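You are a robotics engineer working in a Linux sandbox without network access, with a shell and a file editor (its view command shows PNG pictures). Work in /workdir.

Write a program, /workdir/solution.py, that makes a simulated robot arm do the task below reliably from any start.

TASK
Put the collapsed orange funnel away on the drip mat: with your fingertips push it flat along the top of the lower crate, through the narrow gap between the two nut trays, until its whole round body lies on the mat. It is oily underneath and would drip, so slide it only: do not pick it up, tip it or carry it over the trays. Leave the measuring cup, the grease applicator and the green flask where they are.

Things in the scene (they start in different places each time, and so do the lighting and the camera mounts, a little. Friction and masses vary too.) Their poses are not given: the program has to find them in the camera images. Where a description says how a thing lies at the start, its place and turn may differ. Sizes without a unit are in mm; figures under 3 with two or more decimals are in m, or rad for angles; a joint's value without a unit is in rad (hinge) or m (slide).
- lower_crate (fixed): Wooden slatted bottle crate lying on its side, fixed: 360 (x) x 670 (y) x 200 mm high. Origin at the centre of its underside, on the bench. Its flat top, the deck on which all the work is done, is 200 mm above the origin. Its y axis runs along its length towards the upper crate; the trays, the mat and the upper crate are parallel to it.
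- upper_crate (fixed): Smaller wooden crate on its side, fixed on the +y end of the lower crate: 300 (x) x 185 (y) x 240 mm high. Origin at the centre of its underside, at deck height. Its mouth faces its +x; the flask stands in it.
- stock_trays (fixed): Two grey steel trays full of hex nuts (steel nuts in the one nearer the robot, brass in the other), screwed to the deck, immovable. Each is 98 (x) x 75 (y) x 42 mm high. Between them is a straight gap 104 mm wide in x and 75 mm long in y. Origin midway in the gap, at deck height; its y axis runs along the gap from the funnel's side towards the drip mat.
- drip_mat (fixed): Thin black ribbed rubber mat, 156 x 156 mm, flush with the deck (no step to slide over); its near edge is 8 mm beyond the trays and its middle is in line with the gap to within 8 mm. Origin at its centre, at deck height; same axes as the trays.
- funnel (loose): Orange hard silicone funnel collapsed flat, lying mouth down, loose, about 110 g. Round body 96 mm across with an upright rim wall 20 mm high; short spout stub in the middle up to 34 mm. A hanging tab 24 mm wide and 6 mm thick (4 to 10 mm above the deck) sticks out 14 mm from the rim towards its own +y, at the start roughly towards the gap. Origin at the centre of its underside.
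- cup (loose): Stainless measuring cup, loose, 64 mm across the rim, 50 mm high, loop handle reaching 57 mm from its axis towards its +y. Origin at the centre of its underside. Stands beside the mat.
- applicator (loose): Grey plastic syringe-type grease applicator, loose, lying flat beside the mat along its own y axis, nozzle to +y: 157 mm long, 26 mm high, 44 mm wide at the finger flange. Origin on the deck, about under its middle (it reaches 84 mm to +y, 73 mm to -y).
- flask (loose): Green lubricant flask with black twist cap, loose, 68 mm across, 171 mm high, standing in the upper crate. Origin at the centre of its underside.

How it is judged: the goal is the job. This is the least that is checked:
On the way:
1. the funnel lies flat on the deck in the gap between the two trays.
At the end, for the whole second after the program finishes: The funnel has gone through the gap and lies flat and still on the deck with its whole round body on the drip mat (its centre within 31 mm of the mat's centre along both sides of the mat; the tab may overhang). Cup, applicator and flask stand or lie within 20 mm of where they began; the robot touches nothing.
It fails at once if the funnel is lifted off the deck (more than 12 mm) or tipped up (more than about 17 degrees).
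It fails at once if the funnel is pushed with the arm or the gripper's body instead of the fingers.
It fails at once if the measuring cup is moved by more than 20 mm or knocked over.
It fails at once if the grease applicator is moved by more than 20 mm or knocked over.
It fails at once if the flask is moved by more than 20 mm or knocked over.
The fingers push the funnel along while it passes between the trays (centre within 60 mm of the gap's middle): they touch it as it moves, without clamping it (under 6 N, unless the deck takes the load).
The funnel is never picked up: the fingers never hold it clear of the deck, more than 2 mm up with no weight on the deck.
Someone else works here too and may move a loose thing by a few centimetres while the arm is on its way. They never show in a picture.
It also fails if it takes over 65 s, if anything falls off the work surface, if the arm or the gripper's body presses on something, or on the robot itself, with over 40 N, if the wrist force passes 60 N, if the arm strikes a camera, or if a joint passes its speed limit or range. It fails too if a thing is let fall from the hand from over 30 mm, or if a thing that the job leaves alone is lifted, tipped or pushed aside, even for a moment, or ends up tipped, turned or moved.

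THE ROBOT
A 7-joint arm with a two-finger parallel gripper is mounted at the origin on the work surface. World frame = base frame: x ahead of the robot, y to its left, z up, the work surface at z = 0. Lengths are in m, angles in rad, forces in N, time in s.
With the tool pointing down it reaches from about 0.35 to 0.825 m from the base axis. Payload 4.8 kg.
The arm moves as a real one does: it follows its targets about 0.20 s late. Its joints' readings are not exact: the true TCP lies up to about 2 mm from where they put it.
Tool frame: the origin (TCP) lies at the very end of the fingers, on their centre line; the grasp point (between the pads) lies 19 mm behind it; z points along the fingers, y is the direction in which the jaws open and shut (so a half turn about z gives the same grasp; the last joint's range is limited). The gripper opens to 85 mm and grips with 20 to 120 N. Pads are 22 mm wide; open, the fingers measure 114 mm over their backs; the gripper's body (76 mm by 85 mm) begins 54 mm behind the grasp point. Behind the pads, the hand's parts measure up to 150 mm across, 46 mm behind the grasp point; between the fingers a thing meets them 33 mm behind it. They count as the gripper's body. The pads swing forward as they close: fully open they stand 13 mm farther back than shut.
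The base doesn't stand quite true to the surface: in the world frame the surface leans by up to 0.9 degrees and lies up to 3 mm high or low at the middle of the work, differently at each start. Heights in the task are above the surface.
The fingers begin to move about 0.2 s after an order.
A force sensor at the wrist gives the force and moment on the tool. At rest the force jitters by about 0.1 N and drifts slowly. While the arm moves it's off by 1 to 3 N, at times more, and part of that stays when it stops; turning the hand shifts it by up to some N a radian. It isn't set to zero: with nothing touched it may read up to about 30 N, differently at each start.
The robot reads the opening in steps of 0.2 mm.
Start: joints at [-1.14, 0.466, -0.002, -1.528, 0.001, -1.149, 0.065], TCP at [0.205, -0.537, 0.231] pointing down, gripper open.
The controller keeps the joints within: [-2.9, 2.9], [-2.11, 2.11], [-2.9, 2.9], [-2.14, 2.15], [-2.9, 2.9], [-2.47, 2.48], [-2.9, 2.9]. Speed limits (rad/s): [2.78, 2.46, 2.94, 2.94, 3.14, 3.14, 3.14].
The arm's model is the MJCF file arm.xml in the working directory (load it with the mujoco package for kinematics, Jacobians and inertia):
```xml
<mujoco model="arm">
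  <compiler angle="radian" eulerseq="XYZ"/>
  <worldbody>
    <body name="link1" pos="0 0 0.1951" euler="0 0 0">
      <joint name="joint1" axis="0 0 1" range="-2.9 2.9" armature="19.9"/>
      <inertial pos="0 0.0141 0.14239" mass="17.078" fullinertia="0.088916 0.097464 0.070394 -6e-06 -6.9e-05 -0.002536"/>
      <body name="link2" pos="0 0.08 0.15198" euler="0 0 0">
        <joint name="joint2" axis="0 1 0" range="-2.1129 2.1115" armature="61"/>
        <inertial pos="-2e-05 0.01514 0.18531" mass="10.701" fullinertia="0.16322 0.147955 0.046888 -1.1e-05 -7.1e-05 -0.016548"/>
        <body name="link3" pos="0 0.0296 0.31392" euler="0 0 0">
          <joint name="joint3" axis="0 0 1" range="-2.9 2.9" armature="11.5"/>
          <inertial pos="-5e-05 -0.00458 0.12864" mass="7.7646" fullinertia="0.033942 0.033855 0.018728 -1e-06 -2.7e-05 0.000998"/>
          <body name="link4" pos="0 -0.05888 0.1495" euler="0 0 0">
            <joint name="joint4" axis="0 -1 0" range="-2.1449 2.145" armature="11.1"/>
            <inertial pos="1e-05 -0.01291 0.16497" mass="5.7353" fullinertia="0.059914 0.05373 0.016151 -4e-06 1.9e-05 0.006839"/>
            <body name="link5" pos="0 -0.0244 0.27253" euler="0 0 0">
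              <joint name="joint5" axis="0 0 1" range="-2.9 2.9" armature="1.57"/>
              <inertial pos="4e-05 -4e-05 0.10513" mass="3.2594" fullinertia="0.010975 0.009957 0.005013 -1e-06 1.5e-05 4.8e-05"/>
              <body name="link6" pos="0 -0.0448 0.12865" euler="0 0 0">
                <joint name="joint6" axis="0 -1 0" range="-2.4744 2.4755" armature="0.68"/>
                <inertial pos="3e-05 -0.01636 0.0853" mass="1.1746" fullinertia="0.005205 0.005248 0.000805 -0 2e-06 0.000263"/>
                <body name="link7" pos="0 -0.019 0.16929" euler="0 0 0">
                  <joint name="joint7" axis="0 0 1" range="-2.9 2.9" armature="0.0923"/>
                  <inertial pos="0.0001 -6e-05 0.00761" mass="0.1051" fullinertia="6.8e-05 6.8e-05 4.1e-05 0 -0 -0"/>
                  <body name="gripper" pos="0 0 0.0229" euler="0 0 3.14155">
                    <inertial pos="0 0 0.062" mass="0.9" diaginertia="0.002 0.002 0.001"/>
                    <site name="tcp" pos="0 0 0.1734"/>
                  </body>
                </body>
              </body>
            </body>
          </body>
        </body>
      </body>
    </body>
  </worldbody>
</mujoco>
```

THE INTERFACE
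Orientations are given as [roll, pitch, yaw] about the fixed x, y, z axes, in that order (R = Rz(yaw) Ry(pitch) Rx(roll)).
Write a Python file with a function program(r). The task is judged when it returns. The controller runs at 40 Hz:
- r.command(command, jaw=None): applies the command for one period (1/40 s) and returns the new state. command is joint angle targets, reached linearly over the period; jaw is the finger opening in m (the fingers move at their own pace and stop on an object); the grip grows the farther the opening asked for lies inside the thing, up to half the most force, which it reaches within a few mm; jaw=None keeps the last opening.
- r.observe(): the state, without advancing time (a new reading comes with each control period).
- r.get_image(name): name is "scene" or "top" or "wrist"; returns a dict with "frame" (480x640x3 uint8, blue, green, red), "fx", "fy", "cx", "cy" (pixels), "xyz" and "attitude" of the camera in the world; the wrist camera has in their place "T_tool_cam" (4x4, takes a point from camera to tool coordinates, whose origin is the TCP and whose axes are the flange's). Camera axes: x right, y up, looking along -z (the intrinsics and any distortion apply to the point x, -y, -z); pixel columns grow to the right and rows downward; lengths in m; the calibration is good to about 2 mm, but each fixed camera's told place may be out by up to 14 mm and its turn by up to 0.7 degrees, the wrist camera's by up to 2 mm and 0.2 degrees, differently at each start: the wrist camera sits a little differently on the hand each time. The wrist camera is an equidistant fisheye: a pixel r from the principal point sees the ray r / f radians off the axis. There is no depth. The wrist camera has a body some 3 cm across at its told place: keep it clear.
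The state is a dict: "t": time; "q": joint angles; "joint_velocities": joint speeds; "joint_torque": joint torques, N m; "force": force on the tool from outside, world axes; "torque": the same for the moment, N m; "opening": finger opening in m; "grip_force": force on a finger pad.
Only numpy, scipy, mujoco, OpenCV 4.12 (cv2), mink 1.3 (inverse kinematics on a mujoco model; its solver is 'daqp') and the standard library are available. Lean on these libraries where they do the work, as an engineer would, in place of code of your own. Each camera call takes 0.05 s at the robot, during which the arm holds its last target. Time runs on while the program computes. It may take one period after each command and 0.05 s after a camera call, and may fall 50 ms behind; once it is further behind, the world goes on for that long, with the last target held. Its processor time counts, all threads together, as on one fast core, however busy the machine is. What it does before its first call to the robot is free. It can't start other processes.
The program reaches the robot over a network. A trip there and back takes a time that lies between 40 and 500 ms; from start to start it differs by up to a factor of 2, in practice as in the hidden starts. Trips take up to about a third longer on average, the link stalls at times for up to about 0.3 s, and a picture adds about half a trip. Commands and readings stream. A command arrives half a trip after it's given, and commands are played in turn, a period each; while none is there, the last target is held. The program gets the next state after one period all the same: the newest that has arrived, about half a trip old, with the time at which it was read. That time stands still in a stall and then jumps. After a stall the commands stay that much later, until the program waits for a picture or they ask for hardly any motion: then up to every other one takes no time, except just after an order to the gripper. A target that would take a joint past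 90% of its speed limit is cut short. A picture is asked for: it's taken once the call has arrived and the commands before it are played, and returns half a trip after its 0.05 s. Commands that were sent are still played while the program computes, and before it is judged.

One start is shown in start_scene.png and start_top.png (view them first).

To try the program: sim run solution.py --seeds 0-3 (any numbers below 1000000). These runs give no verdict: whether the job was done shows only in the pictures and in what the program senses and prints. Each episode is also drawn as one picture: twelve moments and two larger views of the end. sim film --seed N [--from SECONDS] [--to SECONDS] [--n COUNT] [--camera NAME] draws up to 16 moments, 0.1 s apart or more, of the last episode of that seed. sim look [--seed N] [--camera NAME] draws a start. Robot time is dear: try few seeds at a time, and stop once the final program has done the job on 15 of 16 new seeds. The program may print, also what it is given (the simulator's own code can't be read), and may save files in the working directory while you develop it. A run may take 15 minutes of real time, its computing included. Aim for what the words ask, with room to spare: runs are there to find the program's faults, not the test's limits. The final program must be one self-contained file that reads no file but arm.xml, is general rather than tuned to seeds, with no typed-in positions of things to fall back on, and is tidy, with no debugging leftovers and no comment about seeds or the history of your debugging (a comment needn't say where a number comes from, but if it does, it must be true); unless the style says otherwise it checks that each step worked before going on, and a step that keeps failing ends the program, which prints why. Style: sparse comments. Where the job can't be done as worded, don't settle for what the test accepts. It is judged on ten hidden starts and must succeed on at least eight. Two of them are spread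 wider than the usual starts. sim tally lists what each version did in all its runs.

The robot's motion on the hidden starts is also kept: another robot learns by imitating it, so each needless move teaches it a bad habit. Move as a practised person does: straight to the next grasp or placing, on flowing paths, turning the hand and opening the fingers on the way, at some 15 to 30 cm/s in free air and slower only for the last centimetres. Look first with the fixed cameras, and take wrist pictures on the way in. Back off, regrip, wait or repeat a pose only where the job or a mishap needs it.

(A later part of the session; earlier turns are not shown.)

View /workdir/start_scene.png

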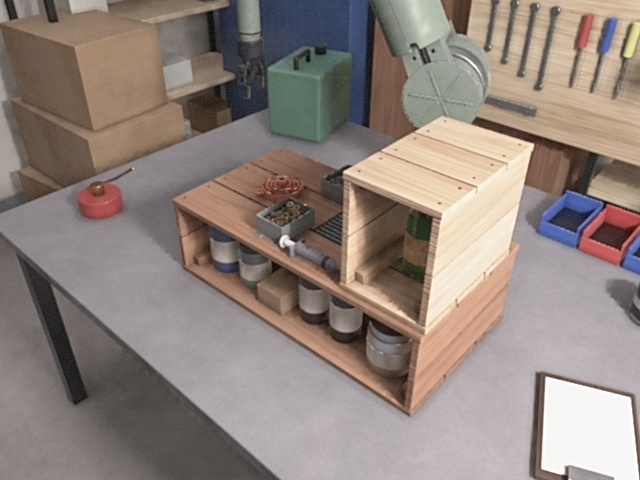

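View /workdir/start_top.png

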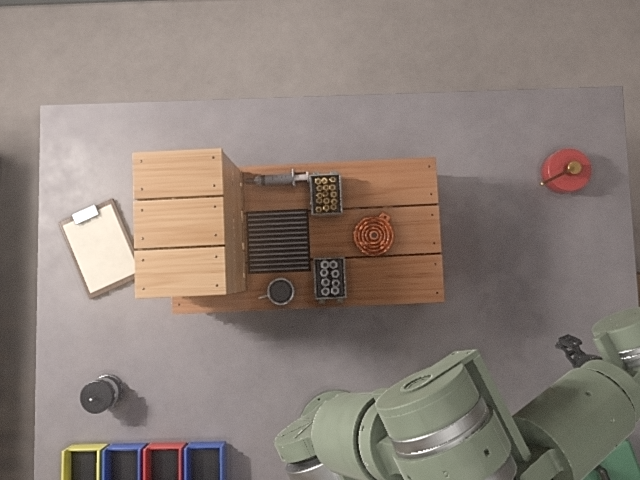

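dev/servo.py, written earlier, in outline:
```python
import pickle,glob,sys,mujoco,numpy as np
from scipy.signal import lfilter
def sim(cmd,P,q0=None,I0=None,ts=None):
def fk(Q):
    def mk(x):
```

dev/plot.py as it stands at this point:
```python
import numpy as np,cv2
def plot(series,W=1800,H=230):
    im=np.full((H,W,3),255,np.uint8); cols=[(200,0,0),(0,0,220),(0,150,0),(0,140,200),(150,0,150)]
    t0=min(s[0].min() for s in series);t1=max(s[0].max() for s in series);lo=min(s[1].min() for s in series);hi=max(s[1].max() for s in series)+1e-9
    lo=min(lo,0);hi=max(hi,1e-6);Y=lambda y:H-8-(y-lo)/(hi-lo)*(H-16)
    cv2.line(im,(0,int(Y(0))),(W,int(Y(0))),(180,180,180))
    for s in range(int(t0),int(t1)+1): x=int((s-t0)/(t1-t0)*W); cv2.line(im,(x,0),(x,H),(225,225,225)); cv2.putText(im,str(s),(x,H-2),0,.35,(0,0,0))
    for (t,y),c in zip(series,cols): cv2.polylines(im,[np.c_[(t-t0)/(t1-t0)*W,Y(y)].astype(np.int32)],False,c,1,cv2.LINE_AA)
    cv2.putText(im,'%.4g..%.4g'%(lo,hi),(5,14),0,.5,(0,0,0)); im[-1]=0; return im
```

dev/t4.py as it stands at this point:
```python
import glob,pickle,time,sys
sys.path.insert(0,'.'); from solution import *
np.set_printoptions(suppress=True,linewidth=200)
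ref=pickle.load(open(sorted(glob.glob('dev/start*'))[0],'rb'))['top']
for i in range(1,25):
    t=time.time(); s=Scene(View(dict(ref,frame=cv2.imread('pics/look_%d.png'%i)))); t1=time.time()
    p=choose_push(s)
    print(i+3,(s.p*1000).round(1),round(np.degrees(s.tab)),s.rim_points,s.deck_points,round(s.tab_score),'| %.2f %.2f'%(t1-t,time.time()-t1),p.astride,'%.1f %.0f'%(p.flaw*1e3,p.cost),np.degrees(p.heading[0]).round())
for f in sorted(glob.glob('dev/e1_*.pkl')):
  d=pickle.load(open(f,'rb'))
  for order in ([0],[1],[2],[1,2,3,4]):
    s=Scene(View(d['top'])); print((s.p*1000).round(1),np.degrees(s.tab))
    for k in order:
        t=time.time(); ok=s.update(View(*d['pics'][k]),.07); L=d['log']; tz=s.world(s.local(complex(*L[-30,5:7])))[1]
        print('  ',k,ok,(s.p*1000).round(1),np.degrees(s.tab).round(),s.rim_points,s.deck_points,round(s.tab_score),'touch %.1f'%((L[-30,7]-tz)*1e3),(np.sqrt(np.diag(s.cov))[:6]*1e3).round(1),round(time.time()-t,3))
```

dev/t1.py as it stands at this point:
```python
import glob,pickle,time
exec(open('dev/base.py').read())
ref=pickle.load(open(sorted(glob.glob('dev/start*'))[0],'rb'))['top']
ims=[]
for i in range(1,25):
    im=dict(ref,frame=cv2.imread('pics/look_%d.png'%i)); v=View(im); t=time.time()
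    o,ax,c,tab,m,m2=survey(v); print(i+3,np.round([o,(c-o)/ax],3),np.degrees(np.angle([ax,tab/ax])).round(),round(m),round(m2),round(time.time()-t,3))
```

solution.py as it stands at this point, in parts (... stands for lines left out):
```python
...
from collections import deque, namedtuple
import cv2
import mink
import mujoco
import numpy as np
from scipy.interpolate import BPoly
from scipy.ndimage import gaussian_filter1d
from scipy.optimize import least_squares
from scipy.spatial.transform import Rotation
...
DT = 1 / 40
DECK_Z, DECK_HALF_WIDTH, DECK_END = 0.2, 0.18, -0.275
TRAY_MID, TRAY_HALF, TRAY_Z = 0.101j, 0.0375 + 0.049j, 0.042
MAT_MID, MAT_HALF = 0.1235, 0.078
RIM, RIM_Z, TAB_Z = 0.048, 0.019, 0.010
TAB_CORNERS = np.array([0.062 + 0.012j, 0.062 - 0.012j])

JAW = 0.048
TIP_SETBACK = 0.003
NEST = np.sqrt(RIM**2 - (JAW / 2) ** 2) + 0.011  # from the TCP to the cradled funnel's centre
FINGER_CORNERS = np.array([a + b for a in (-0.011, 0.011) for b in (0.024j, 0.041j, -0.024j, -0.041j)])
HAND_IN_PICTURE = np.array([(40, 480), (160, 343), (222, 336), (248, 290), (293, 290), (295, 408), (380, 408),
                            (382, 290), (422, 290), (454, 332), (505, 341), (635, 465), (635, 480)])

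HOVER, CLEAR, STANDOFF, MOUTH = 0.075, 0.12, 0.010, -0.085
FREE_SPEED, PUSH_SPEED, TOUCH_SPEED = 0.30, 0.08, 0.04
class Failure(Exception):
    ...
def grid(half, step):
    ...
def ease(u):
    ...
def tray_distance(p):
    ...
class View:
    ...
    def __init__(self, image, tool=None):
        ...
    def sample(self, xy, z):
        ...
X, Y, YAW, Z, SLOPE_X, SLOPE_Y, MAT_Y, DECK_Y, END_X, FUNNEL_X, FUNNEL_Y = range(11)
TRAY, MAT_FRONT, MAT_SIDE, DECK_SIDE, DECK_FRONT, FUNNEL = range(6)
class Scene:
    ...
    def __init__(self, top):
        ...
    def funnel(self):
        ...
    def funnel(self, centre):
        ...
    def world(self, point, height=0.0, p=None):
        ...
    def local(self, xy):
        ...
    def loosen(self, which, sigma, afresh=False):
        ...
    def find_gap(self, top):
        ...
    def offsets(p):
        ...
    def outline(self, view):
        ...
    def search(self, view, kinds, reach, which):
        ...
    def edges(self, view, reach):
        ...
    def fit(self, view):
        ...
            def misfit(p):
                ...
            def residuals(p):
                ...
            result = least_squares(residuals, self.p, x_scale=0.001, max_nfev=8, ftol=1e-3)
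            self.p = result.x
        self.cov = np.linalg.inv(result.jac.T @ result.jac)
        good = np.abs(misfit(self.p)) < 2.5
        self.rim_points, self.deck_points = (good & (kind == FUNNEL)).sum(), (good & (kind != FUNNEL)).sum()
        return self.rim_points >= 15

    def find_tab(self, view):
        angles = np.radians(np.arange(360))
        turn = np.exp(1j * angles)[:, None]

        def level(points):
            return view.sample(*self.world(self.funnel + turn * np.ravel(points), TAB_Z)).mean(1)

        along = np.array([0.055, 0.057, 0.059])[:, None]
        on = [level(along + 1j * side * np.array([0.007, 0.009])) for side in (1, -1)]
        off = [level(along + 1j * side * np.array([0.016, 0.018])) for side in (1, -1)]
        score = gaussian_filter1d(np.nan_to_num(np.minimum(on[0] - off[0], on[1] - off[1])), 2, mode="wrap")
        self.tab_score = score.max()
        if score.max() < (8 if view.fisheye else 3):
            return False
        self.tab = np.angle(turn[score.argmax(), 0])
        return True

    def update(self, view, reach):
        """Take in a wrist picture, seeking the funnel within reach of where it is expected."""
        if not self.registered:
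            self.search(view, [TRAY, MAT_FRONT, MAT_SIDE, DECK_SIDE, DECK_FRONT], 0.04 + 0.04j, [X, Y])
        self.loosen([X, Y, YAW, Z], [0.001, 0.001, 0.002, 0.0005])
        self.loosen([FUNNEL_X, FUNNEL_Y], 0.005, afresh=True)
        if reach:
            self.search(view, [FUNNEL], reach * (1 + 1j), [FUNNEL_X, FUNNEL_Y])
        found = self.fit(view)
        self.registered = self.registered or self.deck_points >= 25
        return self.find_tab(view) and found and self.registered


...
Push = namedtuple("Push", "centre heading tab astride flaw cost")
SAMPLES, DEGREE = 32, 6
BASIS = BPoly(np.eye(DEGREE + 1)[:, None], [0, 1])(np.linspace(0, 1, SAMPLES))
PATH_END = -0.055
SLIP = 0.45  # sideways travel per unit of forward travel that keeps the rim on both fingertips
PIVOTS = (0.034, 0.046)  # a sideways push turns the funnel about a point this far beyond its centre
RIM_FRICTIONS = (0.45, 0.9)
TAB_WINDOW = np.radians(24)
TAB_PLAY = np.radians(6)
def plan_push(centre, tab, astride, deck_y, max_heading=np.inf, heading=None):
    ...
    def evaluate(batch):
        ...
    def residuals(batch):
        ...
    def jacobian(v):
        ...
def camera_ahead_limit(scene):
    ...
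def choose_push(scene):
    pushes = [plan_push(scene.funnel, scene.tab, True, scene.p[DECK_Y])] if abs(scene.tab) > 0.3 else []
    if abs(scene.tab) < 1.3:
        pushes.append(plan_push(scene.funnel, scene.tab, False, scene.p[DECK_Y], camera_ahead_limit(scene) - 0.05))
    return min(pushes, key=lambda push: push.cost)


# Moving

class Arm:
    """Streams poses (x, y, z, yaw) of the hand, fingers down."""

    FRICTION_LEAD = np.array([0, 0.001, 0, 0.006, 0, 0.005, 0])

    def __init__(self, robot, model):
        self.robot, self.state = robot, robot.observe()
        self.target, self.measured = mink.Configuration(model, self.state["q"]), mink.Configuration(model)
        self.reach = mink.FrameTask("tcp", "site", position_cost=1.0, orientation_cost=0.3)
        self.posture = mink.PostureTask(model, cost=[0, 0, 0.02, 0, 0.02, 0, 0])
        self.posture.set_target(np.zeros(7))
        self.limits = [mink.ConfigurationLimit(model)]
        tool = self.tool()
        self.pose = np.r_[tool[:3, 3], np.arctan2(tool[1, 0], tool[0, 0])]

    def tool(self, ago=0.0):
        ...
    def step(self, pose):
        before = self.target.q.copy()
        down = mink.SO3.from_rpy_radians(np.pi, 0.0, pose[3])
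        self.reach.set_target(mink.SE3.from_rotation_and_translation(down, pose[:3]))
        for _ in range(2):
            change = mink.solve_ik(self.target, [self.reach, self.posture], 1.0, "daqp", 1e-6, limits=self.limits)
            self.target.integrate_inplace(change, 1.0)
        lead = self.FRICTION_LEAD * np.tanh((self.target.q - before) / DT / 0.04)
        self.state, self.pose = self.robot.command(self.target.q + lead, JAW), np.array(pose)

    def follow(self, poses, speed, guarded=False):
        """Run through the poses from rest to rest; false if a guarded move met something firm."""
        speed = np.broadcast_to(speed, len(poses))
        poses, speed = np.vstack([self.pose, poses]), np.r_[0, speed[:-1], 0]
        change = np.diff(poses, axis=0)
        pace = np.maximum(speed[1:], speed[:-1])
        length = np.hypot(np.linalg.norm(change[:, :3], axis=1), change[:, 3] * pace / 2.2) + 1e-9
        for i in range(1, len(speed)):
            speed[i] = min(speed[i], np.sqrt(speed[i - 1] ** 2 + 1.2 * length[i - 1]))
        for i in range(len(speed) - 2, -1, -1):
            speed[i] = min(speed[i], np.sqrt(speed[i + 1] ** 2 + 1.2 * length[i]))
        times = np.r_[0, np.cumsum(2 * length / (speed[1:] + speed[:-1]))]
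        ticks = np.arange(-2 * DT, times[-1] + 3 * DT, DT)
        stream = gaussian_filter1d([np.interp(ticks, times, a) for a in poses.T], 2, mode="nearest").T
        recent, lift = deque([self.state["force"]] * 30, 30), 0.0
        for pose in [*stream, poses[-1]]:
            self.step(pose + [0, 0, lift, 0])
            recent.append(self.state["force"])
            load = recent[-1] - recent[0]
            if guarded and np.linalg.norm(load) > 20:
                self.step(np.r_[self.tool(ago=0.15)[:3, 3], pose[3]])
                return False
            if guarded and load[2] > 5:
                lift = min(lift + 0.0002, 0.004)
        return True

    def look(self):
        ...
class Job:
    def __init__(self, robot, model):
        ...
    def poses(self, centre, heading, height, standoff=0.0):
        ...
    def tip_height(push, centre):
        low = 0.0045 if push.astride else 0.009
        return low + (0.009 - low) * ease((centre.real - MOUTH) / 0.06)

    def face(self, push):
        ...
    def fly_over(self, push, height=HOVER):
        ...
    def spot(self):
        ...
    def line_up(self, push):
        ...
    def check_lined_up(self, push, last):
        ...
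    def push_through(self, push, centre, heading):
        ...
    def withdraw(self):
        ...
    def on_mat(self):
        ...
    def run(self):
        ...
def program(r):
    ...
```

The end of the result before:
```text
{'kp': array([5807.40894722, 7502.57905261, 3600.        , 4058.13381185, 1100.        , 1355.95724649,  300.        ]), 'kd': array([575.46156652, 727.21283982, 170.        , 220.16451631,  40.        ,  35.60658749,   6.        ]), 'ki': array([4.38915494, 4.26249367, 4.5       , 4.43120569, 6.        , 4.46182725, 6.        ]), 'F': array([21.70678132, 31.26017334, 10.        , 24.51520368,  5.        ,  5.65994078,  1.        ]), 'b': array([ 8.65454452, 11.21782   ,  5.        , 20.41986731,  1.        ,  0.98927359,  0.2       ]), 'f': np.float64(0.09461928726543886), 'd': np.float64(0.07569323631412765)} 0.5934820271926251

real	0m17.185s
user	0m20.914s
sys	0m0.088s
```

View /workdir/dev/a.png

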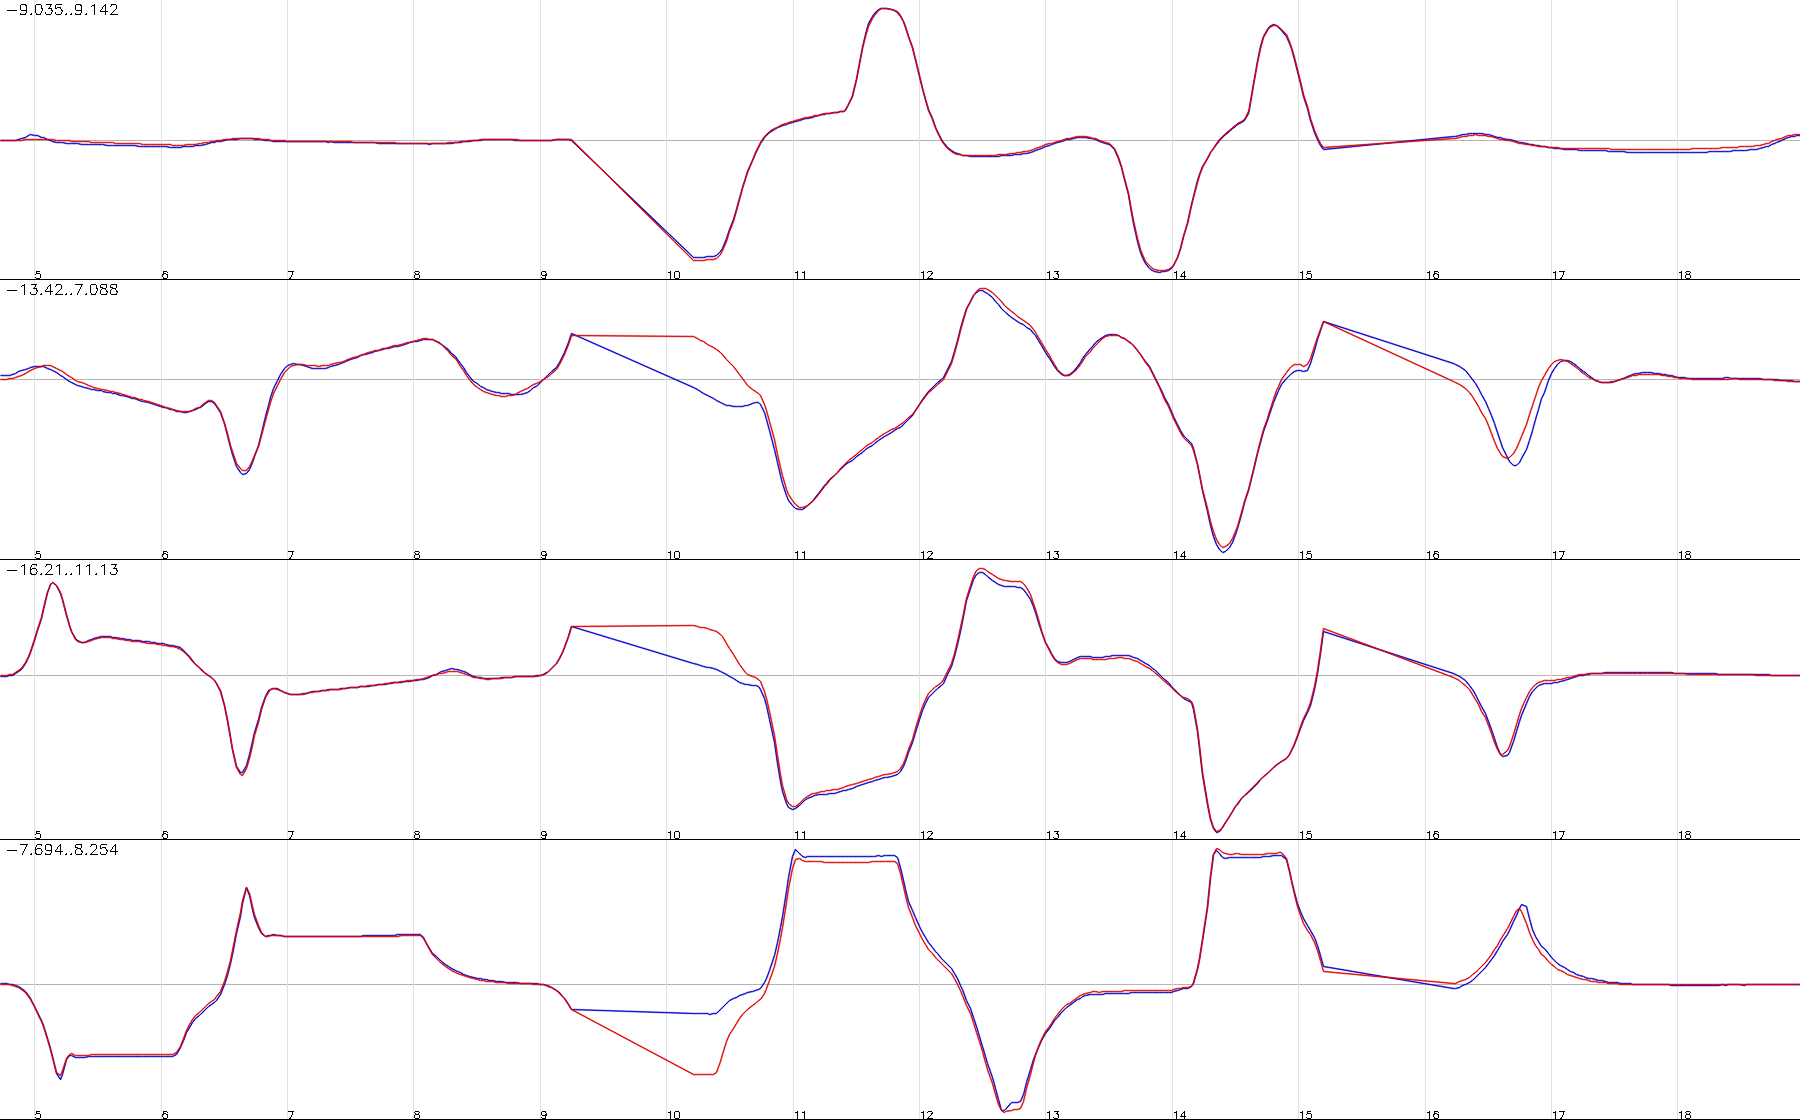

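```bash
cd /workdir; python - <<'E'
s=open('solution.py').read()
s=s.replace("""    FRICTION_LEAD = np.array([0, 0.001, 0, 0.006, 0, 0.005, 0])
""","""    # Servo model fitted to logged moves: the joint errors that friction and acceleration cause,
    # and an integrator that soaks them up only while all joints are slow.
    FRICTION = np.array([0.0037, 0.0042, 0, 0.006, 0, 0.0042, 0])
    INERTIA = np.array([0.0043, 0.0096, 0, 0.0033, 0, 0.0006, 0])
    SOAK_RATE, SOAK_BELOW = 4.4, 0.3
""")
s=s.replace("""        tool = self.tool()
        self.pose =""","""        self.speed, self.direction, self.soaked = np.zeros((3, 7))
        tool = self.tool()
        self.pose =""")
s=s.replace("""        lead = self.FRICTION_LEAD * np.tanh((self.target.q - before) / DT / 0.04)
        self.state, self.pose = self.robot.command(self.target.q + lead, JAW), np.array(pose)
""","""        lead = self.servo_lead((self.target.q - before) / DT)
        self.state, self.pose = self.robot.command(self.target.q + lead, JAW), np.array(pose)

    def servo_lead(self, speed):
        acceleration, self.speed = np.clip((speed - self.speed) / DT, -2, 2), speed
        self.direction = np.clip(self.direction + speed * DT / 0.0002, -1, 1)
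        lead = self.FRICTION * self.direction + self.INERTIA * acceleration - self.soaked
        if np.abs(speed).max() < self.SOAK_BELOW:
            self.soaked += self.SOAK_RATE * DT * lead
        return lead
""")
s=s.replace("TIP_SETBACK = 0.003","TIP_SETBACK = 0.0012")
open('solution.py','w').write(s)
E
cat > dev/off.py <<'E'
import sys,pickle,glob; sys.path[:0]=['.','dev']
import solution as S; from solution import *
import servo; from plot import plot
np.set_printoptions(suppress=True,linewidth=200)
P=pickle.load(open('dev/P.pkl','rb')); model=mujoco.MjModel.from_xml_path('arm.xml')
ref=pickle.load(open(sorted(glob.glob('dev/start*'))[0],'rb'))['top']
SC=[Scene(View(dict(ref,frame=cv2.imread('pics/look_%d.png'%i)))) for i in range(1,25)]
class R:
    def __init__(s): s.q=[np.array([-1.14,.466,-.002,-1.528,.001,-1.149,.065])]; s.p=[None]
    def observe(s): return dict(q=s.q[-1],joint_velocities=np.zeros(7),force=np.zeros(3),t=len(s.q)*DT)
    def command(s,q,j): s.q.append(q); return s.observe()
def trial(sc,Pp=P):
    r=R(); j=Job.__new__(Job); j.arm=a=Arm(r,model); j.scene=sc; j.flip=0; f0=sc.funnel; Q=[r.q[0]]; st=a.step
    def step(p): st(p); Q.append(a.target.q.copy())
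    a.step=step
    def pause(n,m):
        for _ in range(n): a.step(a.pose)
        for _ in range(m): r.q.append(r.q[-1]); Q.append(Q[-1])
    p=choose_push(sc); j.fly_over(p); pause(10,8); n0=len(Q); last=j.line_up(p); pause(4,7); j.push_through(p,p.centre[last:],p.heading[last:]); n1=len(Q); j.withdraw(); pause(10,0); sc.funnel=f0
    T,q,_=servo.sim(np.array(r.q),Pp); _,_,ideal=servo.sim(np.array(Q),Pp); w=slice(n0*10,None,10)
    x,xi=servo.fk(q[w]),servo.fk(ideal[w]); hgt=(x[:,2]-.2+TIP_SETBACK)*1e3; hi=(xi[:,2]-.2+TIP_SETBACK)*1e3; low=hi<12
    c=sc.local(x[:,0]+1j*x[:,1]); ci=sc.local(xi[:,0]+1j*xi[:,1]); gap=(ci.real>-.10)&(ci.real<0)&(abs(ci.imag)<.01)
    return T[w],hgt,hi,low,abs(c-ci)*1e3,abs((c-ci).imag[gap]).max()*1e3,p,np.abs(np.diff(q,axis=0)).max()/servo.h,n1*DT
def report(show=True,Pp=P):
    ims=[];E=[]
    for sc in SC:
        t,h,hi,low,e,eg,p,vm,tt=trial(sc,Pp); E.append([(h-hi)[low].min(),(h-hi)[low&(hi<6)].max() if p.astride else 0,e[low].max(),eg,vm,tt])
        ims.append(plot([(t,np.minimum(hi,16)),(t,np.minimum(h,16)),(t,e*low)],450,200))
    E=np.array(E); print('zmin zmax xy gap vmax T: mean',E.mean(0).round(2),'worst',np.r_[E[:,0].min(),E[:,1:].max(0)].round(2))
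    if show: cv2.imwrite('dev/a.png',np.vstack([np.hstack(ims[i:i+4]) for i in range(0,24,4)]))
if __name__=='__main__':
    report()
    F,I=Arm.FRICTION,Arm.INERTIA
    Arm.INERTIA=I*0; report(0); Arm.FRICTION=F*0; report(0)
E
OPENBLAS_NUM_THREADS=1 python dev/off.py
```

View /workdir/dev/a.png

```text
zmin zmax xy gap vmax T: mean [-1.28  0.93  2.44  0.38  0.88 10.09] worst [-1.81  2.17  4.24  1.39  1.4  12.32]
zmin zmax xy gap vmax T: mean [-1.82  1.02  2.28  0.37  0.88 10.09] worst [-2.92  3.2   3.41  1.25  1.4  12.32]
zmin zmax xy gap vmax T: mean [-3.71  0.68  4.5   1.22  0.88 10.09] worst [-5.3   2.35  5.9   3.73  1.4  12.32]
```

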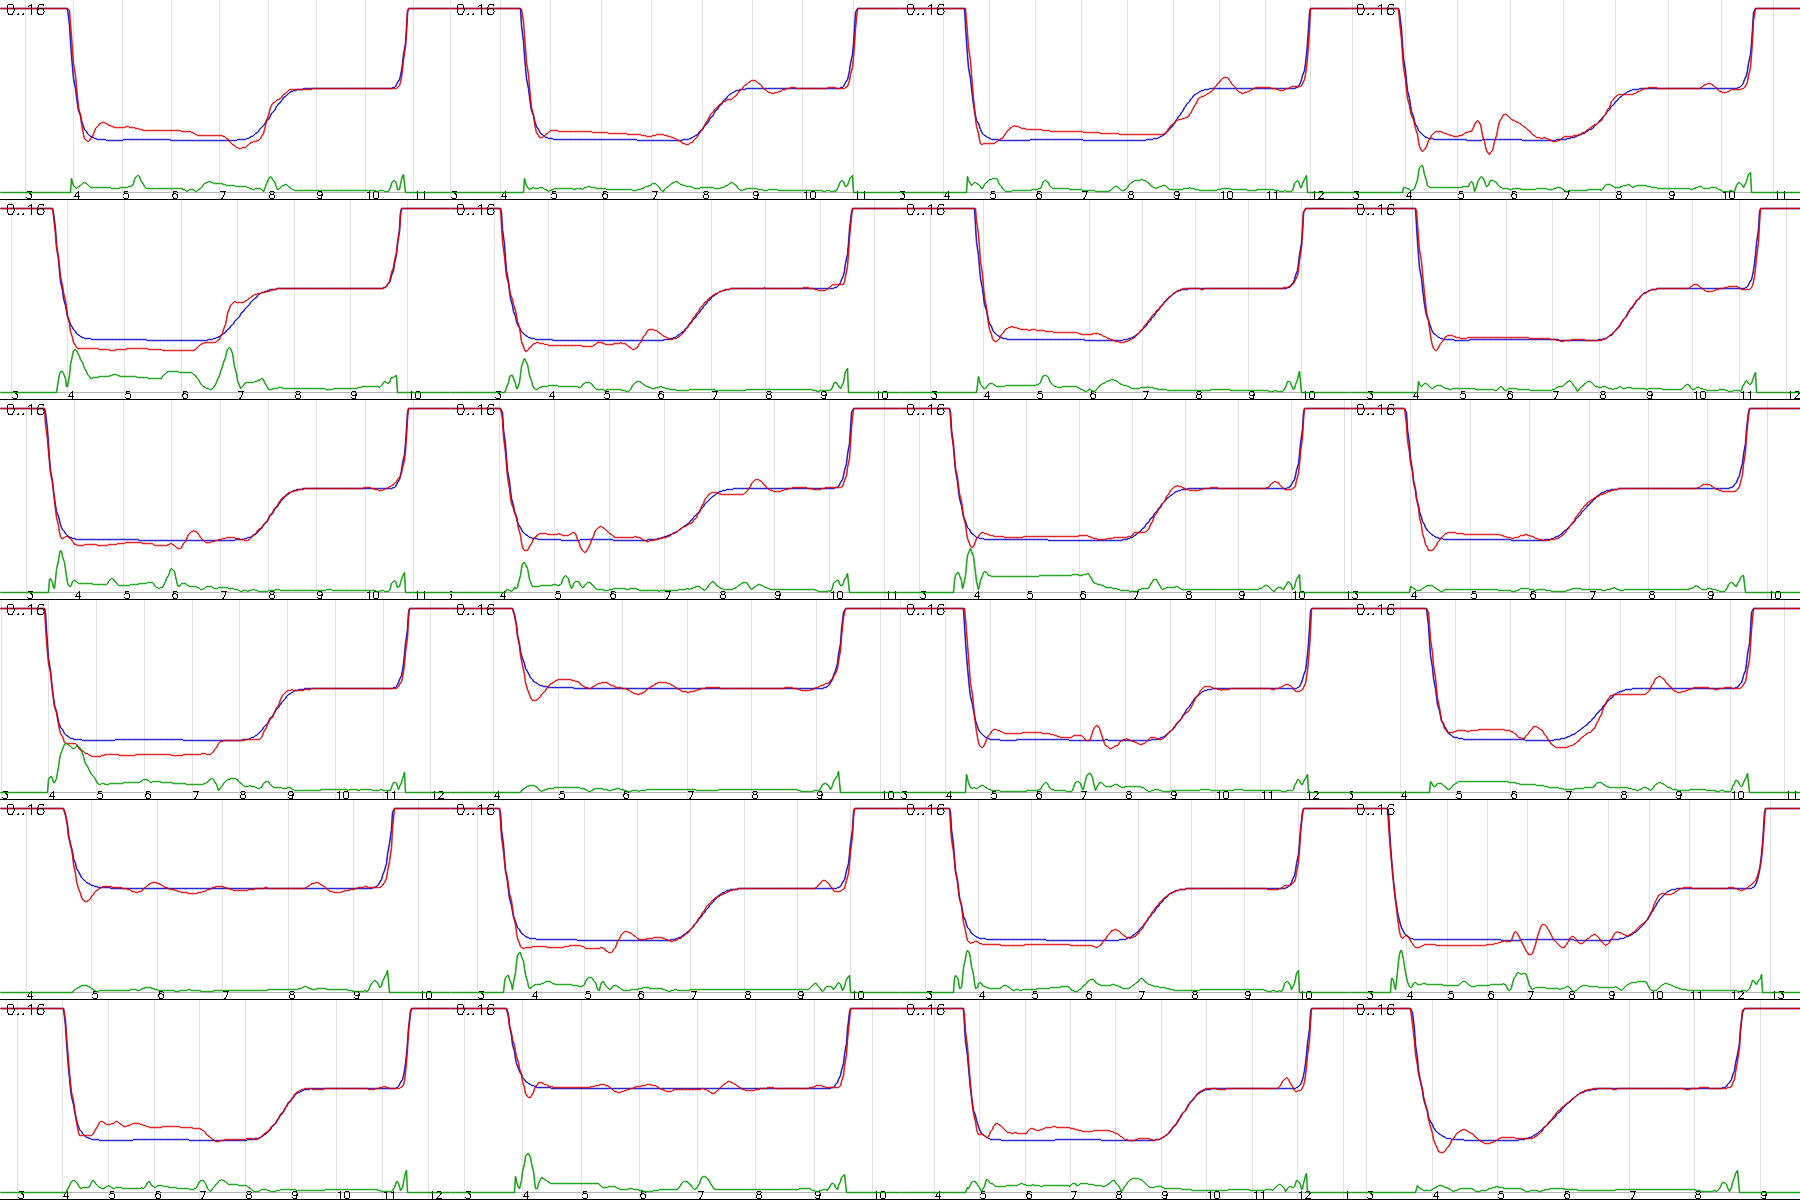

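```bash
cd /workdir; python - <<'E'
s=open('solution.py').read()
a=s.index("    def find_tab(self, view):"); b=s.index("    def update(self, view, reach):")
s=s[:a]+'''    def find_tab(self, view):
        turn = np.exp(1j * np.radians(np.arange(360)))[:, None]

        def level(along, across):
            points = np.add.outer(along, 1j * np.array(across)).ravel()
            values = view.sample(*self.world(self.funnel + turn * points, TAB_Z))
            return np.ma.masked_invalid(values).mean(1).filled(np.nan)

        along = [0.0555, 0.0575, 0.0595]
        left, right = level(along, [0.006, 0.008, 0.010]), level(along, [-0.006, -0.008, -0.010])
        beside = np.fmax(level(along, [0.015, 0.017]), level(along, [-0.015, -0.017]))
        floor = 0.45 * np.nanmedian(np.r_[level([0.036, 0.040], [0]), 0])
        score = gaussian_filter1d(np.nan_to_num(np.fmin(left, right) - np.maximum(beside, floor)), 2, mode="wrap")
        self.tab_score = score.max()
        if score.max() < (10 if view.fisheye else 0):
            return False
        self.tab = np.angle(turn[score.argmax(), 0])
        return True

'''+s[b:]
s=s.replace("low = 0.0045 if","low = 0.0058 if")
s=s.replace("ticks = np.arange(-2 * DT, times[-1] + 3 * DT, DT)","ticks = np.arange(-4 * DT, times[-1] + 5 * DT, DT)").replace("for a in poses.T], 2, mode","for a in poses.T], 3, mode")
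open('solution.py','w').write(s)
s=open('dev/off.py').read()
s=s.replace("def trial(sc,Pp=P):","def trial(sc,Pp=P,stall=None):")
s=s.replace("    def step(p): st(p); Q.append(a.target.q.copy())","""    cnt=[None]
    def step(p):
        st(p); Q.append(a.target.q.copy())
        if cnt[0] is not None:
            cnt[0]-=1
            if cnt[0]==0:
                for _ in range(10): r.q.append(r.q[-1]); Q.append(Q[-1])""")
s=s.replace("n0=len(Q); last","n0=len(Q); cnt[0]=stall; last").replace("def report(show=True,Pp=P):","def report(show=True,Pp=P,stall=None):").replace("=trial(sc,Pp)","=trial(sc,Pp,stall)").replace("(hi<6)","(hi<7)")
s=s[:s.index("if __name__")]+"""if __name__=='__main__':
    report(0)
    for k in (35,45,55,80,100): report(k==55,stall=k)
    for f in (.8,1.2): report(0,dict(P,F=P['F']*f))
"""
open('dev/off.py','w').write(s)
E
OPENBLAS_NUM_THREADS=1 python dev/off.py;  OPENBLAS_NUM_THREADS=1 python dev/t4.py | cut -c1-130 | head -24
cat > dev/t8.py <<'E'
import sys,pickle; sys.path[:0]=['.','dev']
from solution import *
D=pickle.load(open('dev/run_1312.pkl','rb')); s=Scene(View(D['top']))
for (im,T,t),(n,p) in zip(D['views'],D['ev']):
    s.p=p.copy(); print(s.find_tab(View(im,T)),np.degrees(s.tab),s.tab_score)
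E
python dev/t8.py
```

View /workdir/dev/a.png

```text
zmin zmax xy gap vmax T: mean [-1.22  0.88  2.43  0.36  0.88 10.41] worst [-1.82  1.88  4.86  1.26  1.4  12.62]
zmin zmax xy gap vmax T: mean [-1.79  1.08  1.75  0.34  0.88 10.66] worst [-3.2   2.1   2.96  1.26  1.4  12.88]
zmin zmax xy gap vmax T: mean [-1.97  1.13  2.78  0.33  0.88 10.66] worst [-3.94  3.36  4.36  1.26  1.4  12.88]
zmin zmax xy gap vmax T: mean [-1.4   2.09  2.51  0.33  0.87 10.66] worst [-3.64  3.8   4.59  1.27  1.4  12.88]
zmin zmax xy gap vmax T: mean [-1.62  1.78  2.49  0.33  0.87 10.66] worst [-4.24  4.11  4.86  1.28  1.4  12.88]
zmin zmax xy gap vmax T: mean [-1.7   1.88  2.49  0.34  0.87 10.66] worst [-3.5   3.35  4.86  1.27  1.4  12.88]
zmin zmax xy gap vmax T: mean [-0.68  0.89  1.63  0.29  0.88 10.41] worst [-1.35  2.39  3.53  1.01  1.4  12.62]
zmin zmax xy gap vmax T: mean [-1.9   0.87  3.26  0.51  0.88 10.41] worst [-2.72  2.12  5.5   1.79  1.4  12.62]
4 [ 528.7 -106.2 1455.   200.     0.     0.     1.6   11.  -277.7 -196.    -5.9] -101 70 237 8 | 0.06 0.01 True 0.1 130 73.0
5 [ 480.8   79.  1542.4  200.     0.     0.     3.    -7.8 -277.2 -208.3  -73.3] -95 68 229 12 | 0.05 0.01 True 0.1 77 79.0
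6 [ 516.3   77.7 1550.3  200.     0.     0.     7.6    5.1 -277.9 -195.1  -39.8] -71 72 228 6 | 0.05 0.03 True 0.1 174 103.0
7 [ 450.3  -36.1 1488.5  200.     0.     0.     4.     8.3 -279.3 -128.5  -51.7] 161 72 235 10 | 0.05 0.01 True 0.6 156 -13.0
8 [ 465.9   20.8 1658.6  200.     0.     0.     5.8   -7.8 -276.3 -138.4   43.6] 95 72 233 8 | 0.05 0.01 True 0.1 61 -79.0
9 [ 427.  -142.2 1706.1  200.     0.     0.     4.7  -11.3 -275.2 -206.1   66.9] 99 72 235 8 | 0.05 0.01 True 0.1 70 -75.0
10 [ 466.2 -134.2 1459.5  200.     0.     0.    -1.    -2.3 -274.4 -160.5  -34.2] -102 71 234 7 | 0.05 0.01 True 0.1 65 72.0
11 [ 403.1   -4.  1459.9  200.     0.     0.    -3.3   10.  -277.7 -200.   -95.3] -68 67 232 11 | 0.05 0.05 True 0.1 134 106.0
12 [ 564.7  -93.4 1493.8  200.     0.     0.     5.8   11.1 -275.1 -202.1   48.2] 72 69 240 7 | 0.05 0.04 True 0.1 165 -102.0
13 [ 431.8   59.  1535.1  200.     0.     0.     4.5    8.4 -276.7 -146.4  -52.4] 157 72 229 7 | 0.05 0.02 True 0.3 96 -17.0
14 [ 516.3   27.2 1680.3  200.     0.     0.    -1.9   -1.  -276.3 -203.3  103.8] 90 72 235 8 | 0.05 0.01 True 0.1 79 -84.0
15 [ 447.1  -69.  1444.7  200.     0.     0.    -0.4    0.2 -276.5 -194.8  -23.5] -147 72 239 10 | 0.05 0.00 True 0.0 31 27.0
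16 [ 602.3  -13.9 1571.8  200.     0.     0.     5.1   -8.6 -278.2 -127.2   79.5] 37 70 238 12 | 0.05 0.04 True 0.1 181 -137.0
17 [ 579.3  -75.5 1536.8  200.     0.     0.     6.     5.2 -276.6 -145.2  -32. ] 38 68 222 13 | 0.05 0.03 False 0.0 15 14.0
18 [ 548.5   66.9 1440.9  200.     0.     0.    -5.4   -0.3 -277.4 -172.3   15.1] -89 68 226 11 | 0.05 0.01 True 0.3 241 85.0
19 [ 531.7   15.9 1465.7  200.     0.     0.     2.4   -2.5 -276.4 -154.9  -79.6] -108 72 227 8 | 0.06 0.02 True 0.0 42 66.0
20 [ 562.5   45.8 1605.3  200.     0.     0.     3.2    5.6 -275.2 -148.6   -8.8] 50 69 226 10 | 0.05 0.04 False 0.0 14 27.0
21 [ 498.3  -77.1 1492.4  200.     0.     0.    -5.2   12.5 -274.4 -185.4   17.7] 104 71 239 9 | 0.05 0.01 True 0.1 94 -70.0
22 [ 555.9  -89.9 1651.7  200.     0.     0.     1.8   -8.1 -279.3 -159.8   74.8] 78 67 238 9 | 0.06 0.02 True 0.1 87 -96.0
23 [ 472.9  -98.8 1457.6  200.     0.     0.     6.9    5.3 -274.7 -137.1  -61. ] 80 72 236 11 | 0.05 0.02 True 0.8 634 -94.0
24 [ 558.1 -132.2 1573.4  200.     0.     0.    -5.9    7.2 -276.1 -202.9  -20.9] -80 70 234 8 | 0.05 0.01 True 0.2 180 94.0
25 [ 531.1  -11.9 1581.6  200.     0.     0.     3.3   -7.9 -276.1 -151.8   84.7] -72 68 234 13 | 0.05 0.04 False 0.0 40 -54.0
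26 [ 612.3  -11.6 1637.2  200.     0.     0.    -6.8    1.9 -275.1 -134.2  -30.6] -56 69 234 10 | 0.05 0.02 True 0.2 193 118.0
27 [ 469.7 -160.  1519.1  200.     0.     0.    -4.2   -4.  -275.6 -141.2   22.1] 178 72 232 6 | 0.05 0.00 True 0.0 12 0.0
True 96.00000000000001 30.308293691490967
True 164.0 21.251375590255975
True 163.0 27.92539059729658
True 165.0 23.29131511677774
True 165.0 27.035685618621514
True 166.0 24.19537632870752
True 165.0 27.444279490657635
True 166.0 24.248876558650615
True 165.0 27.38361569252979
```

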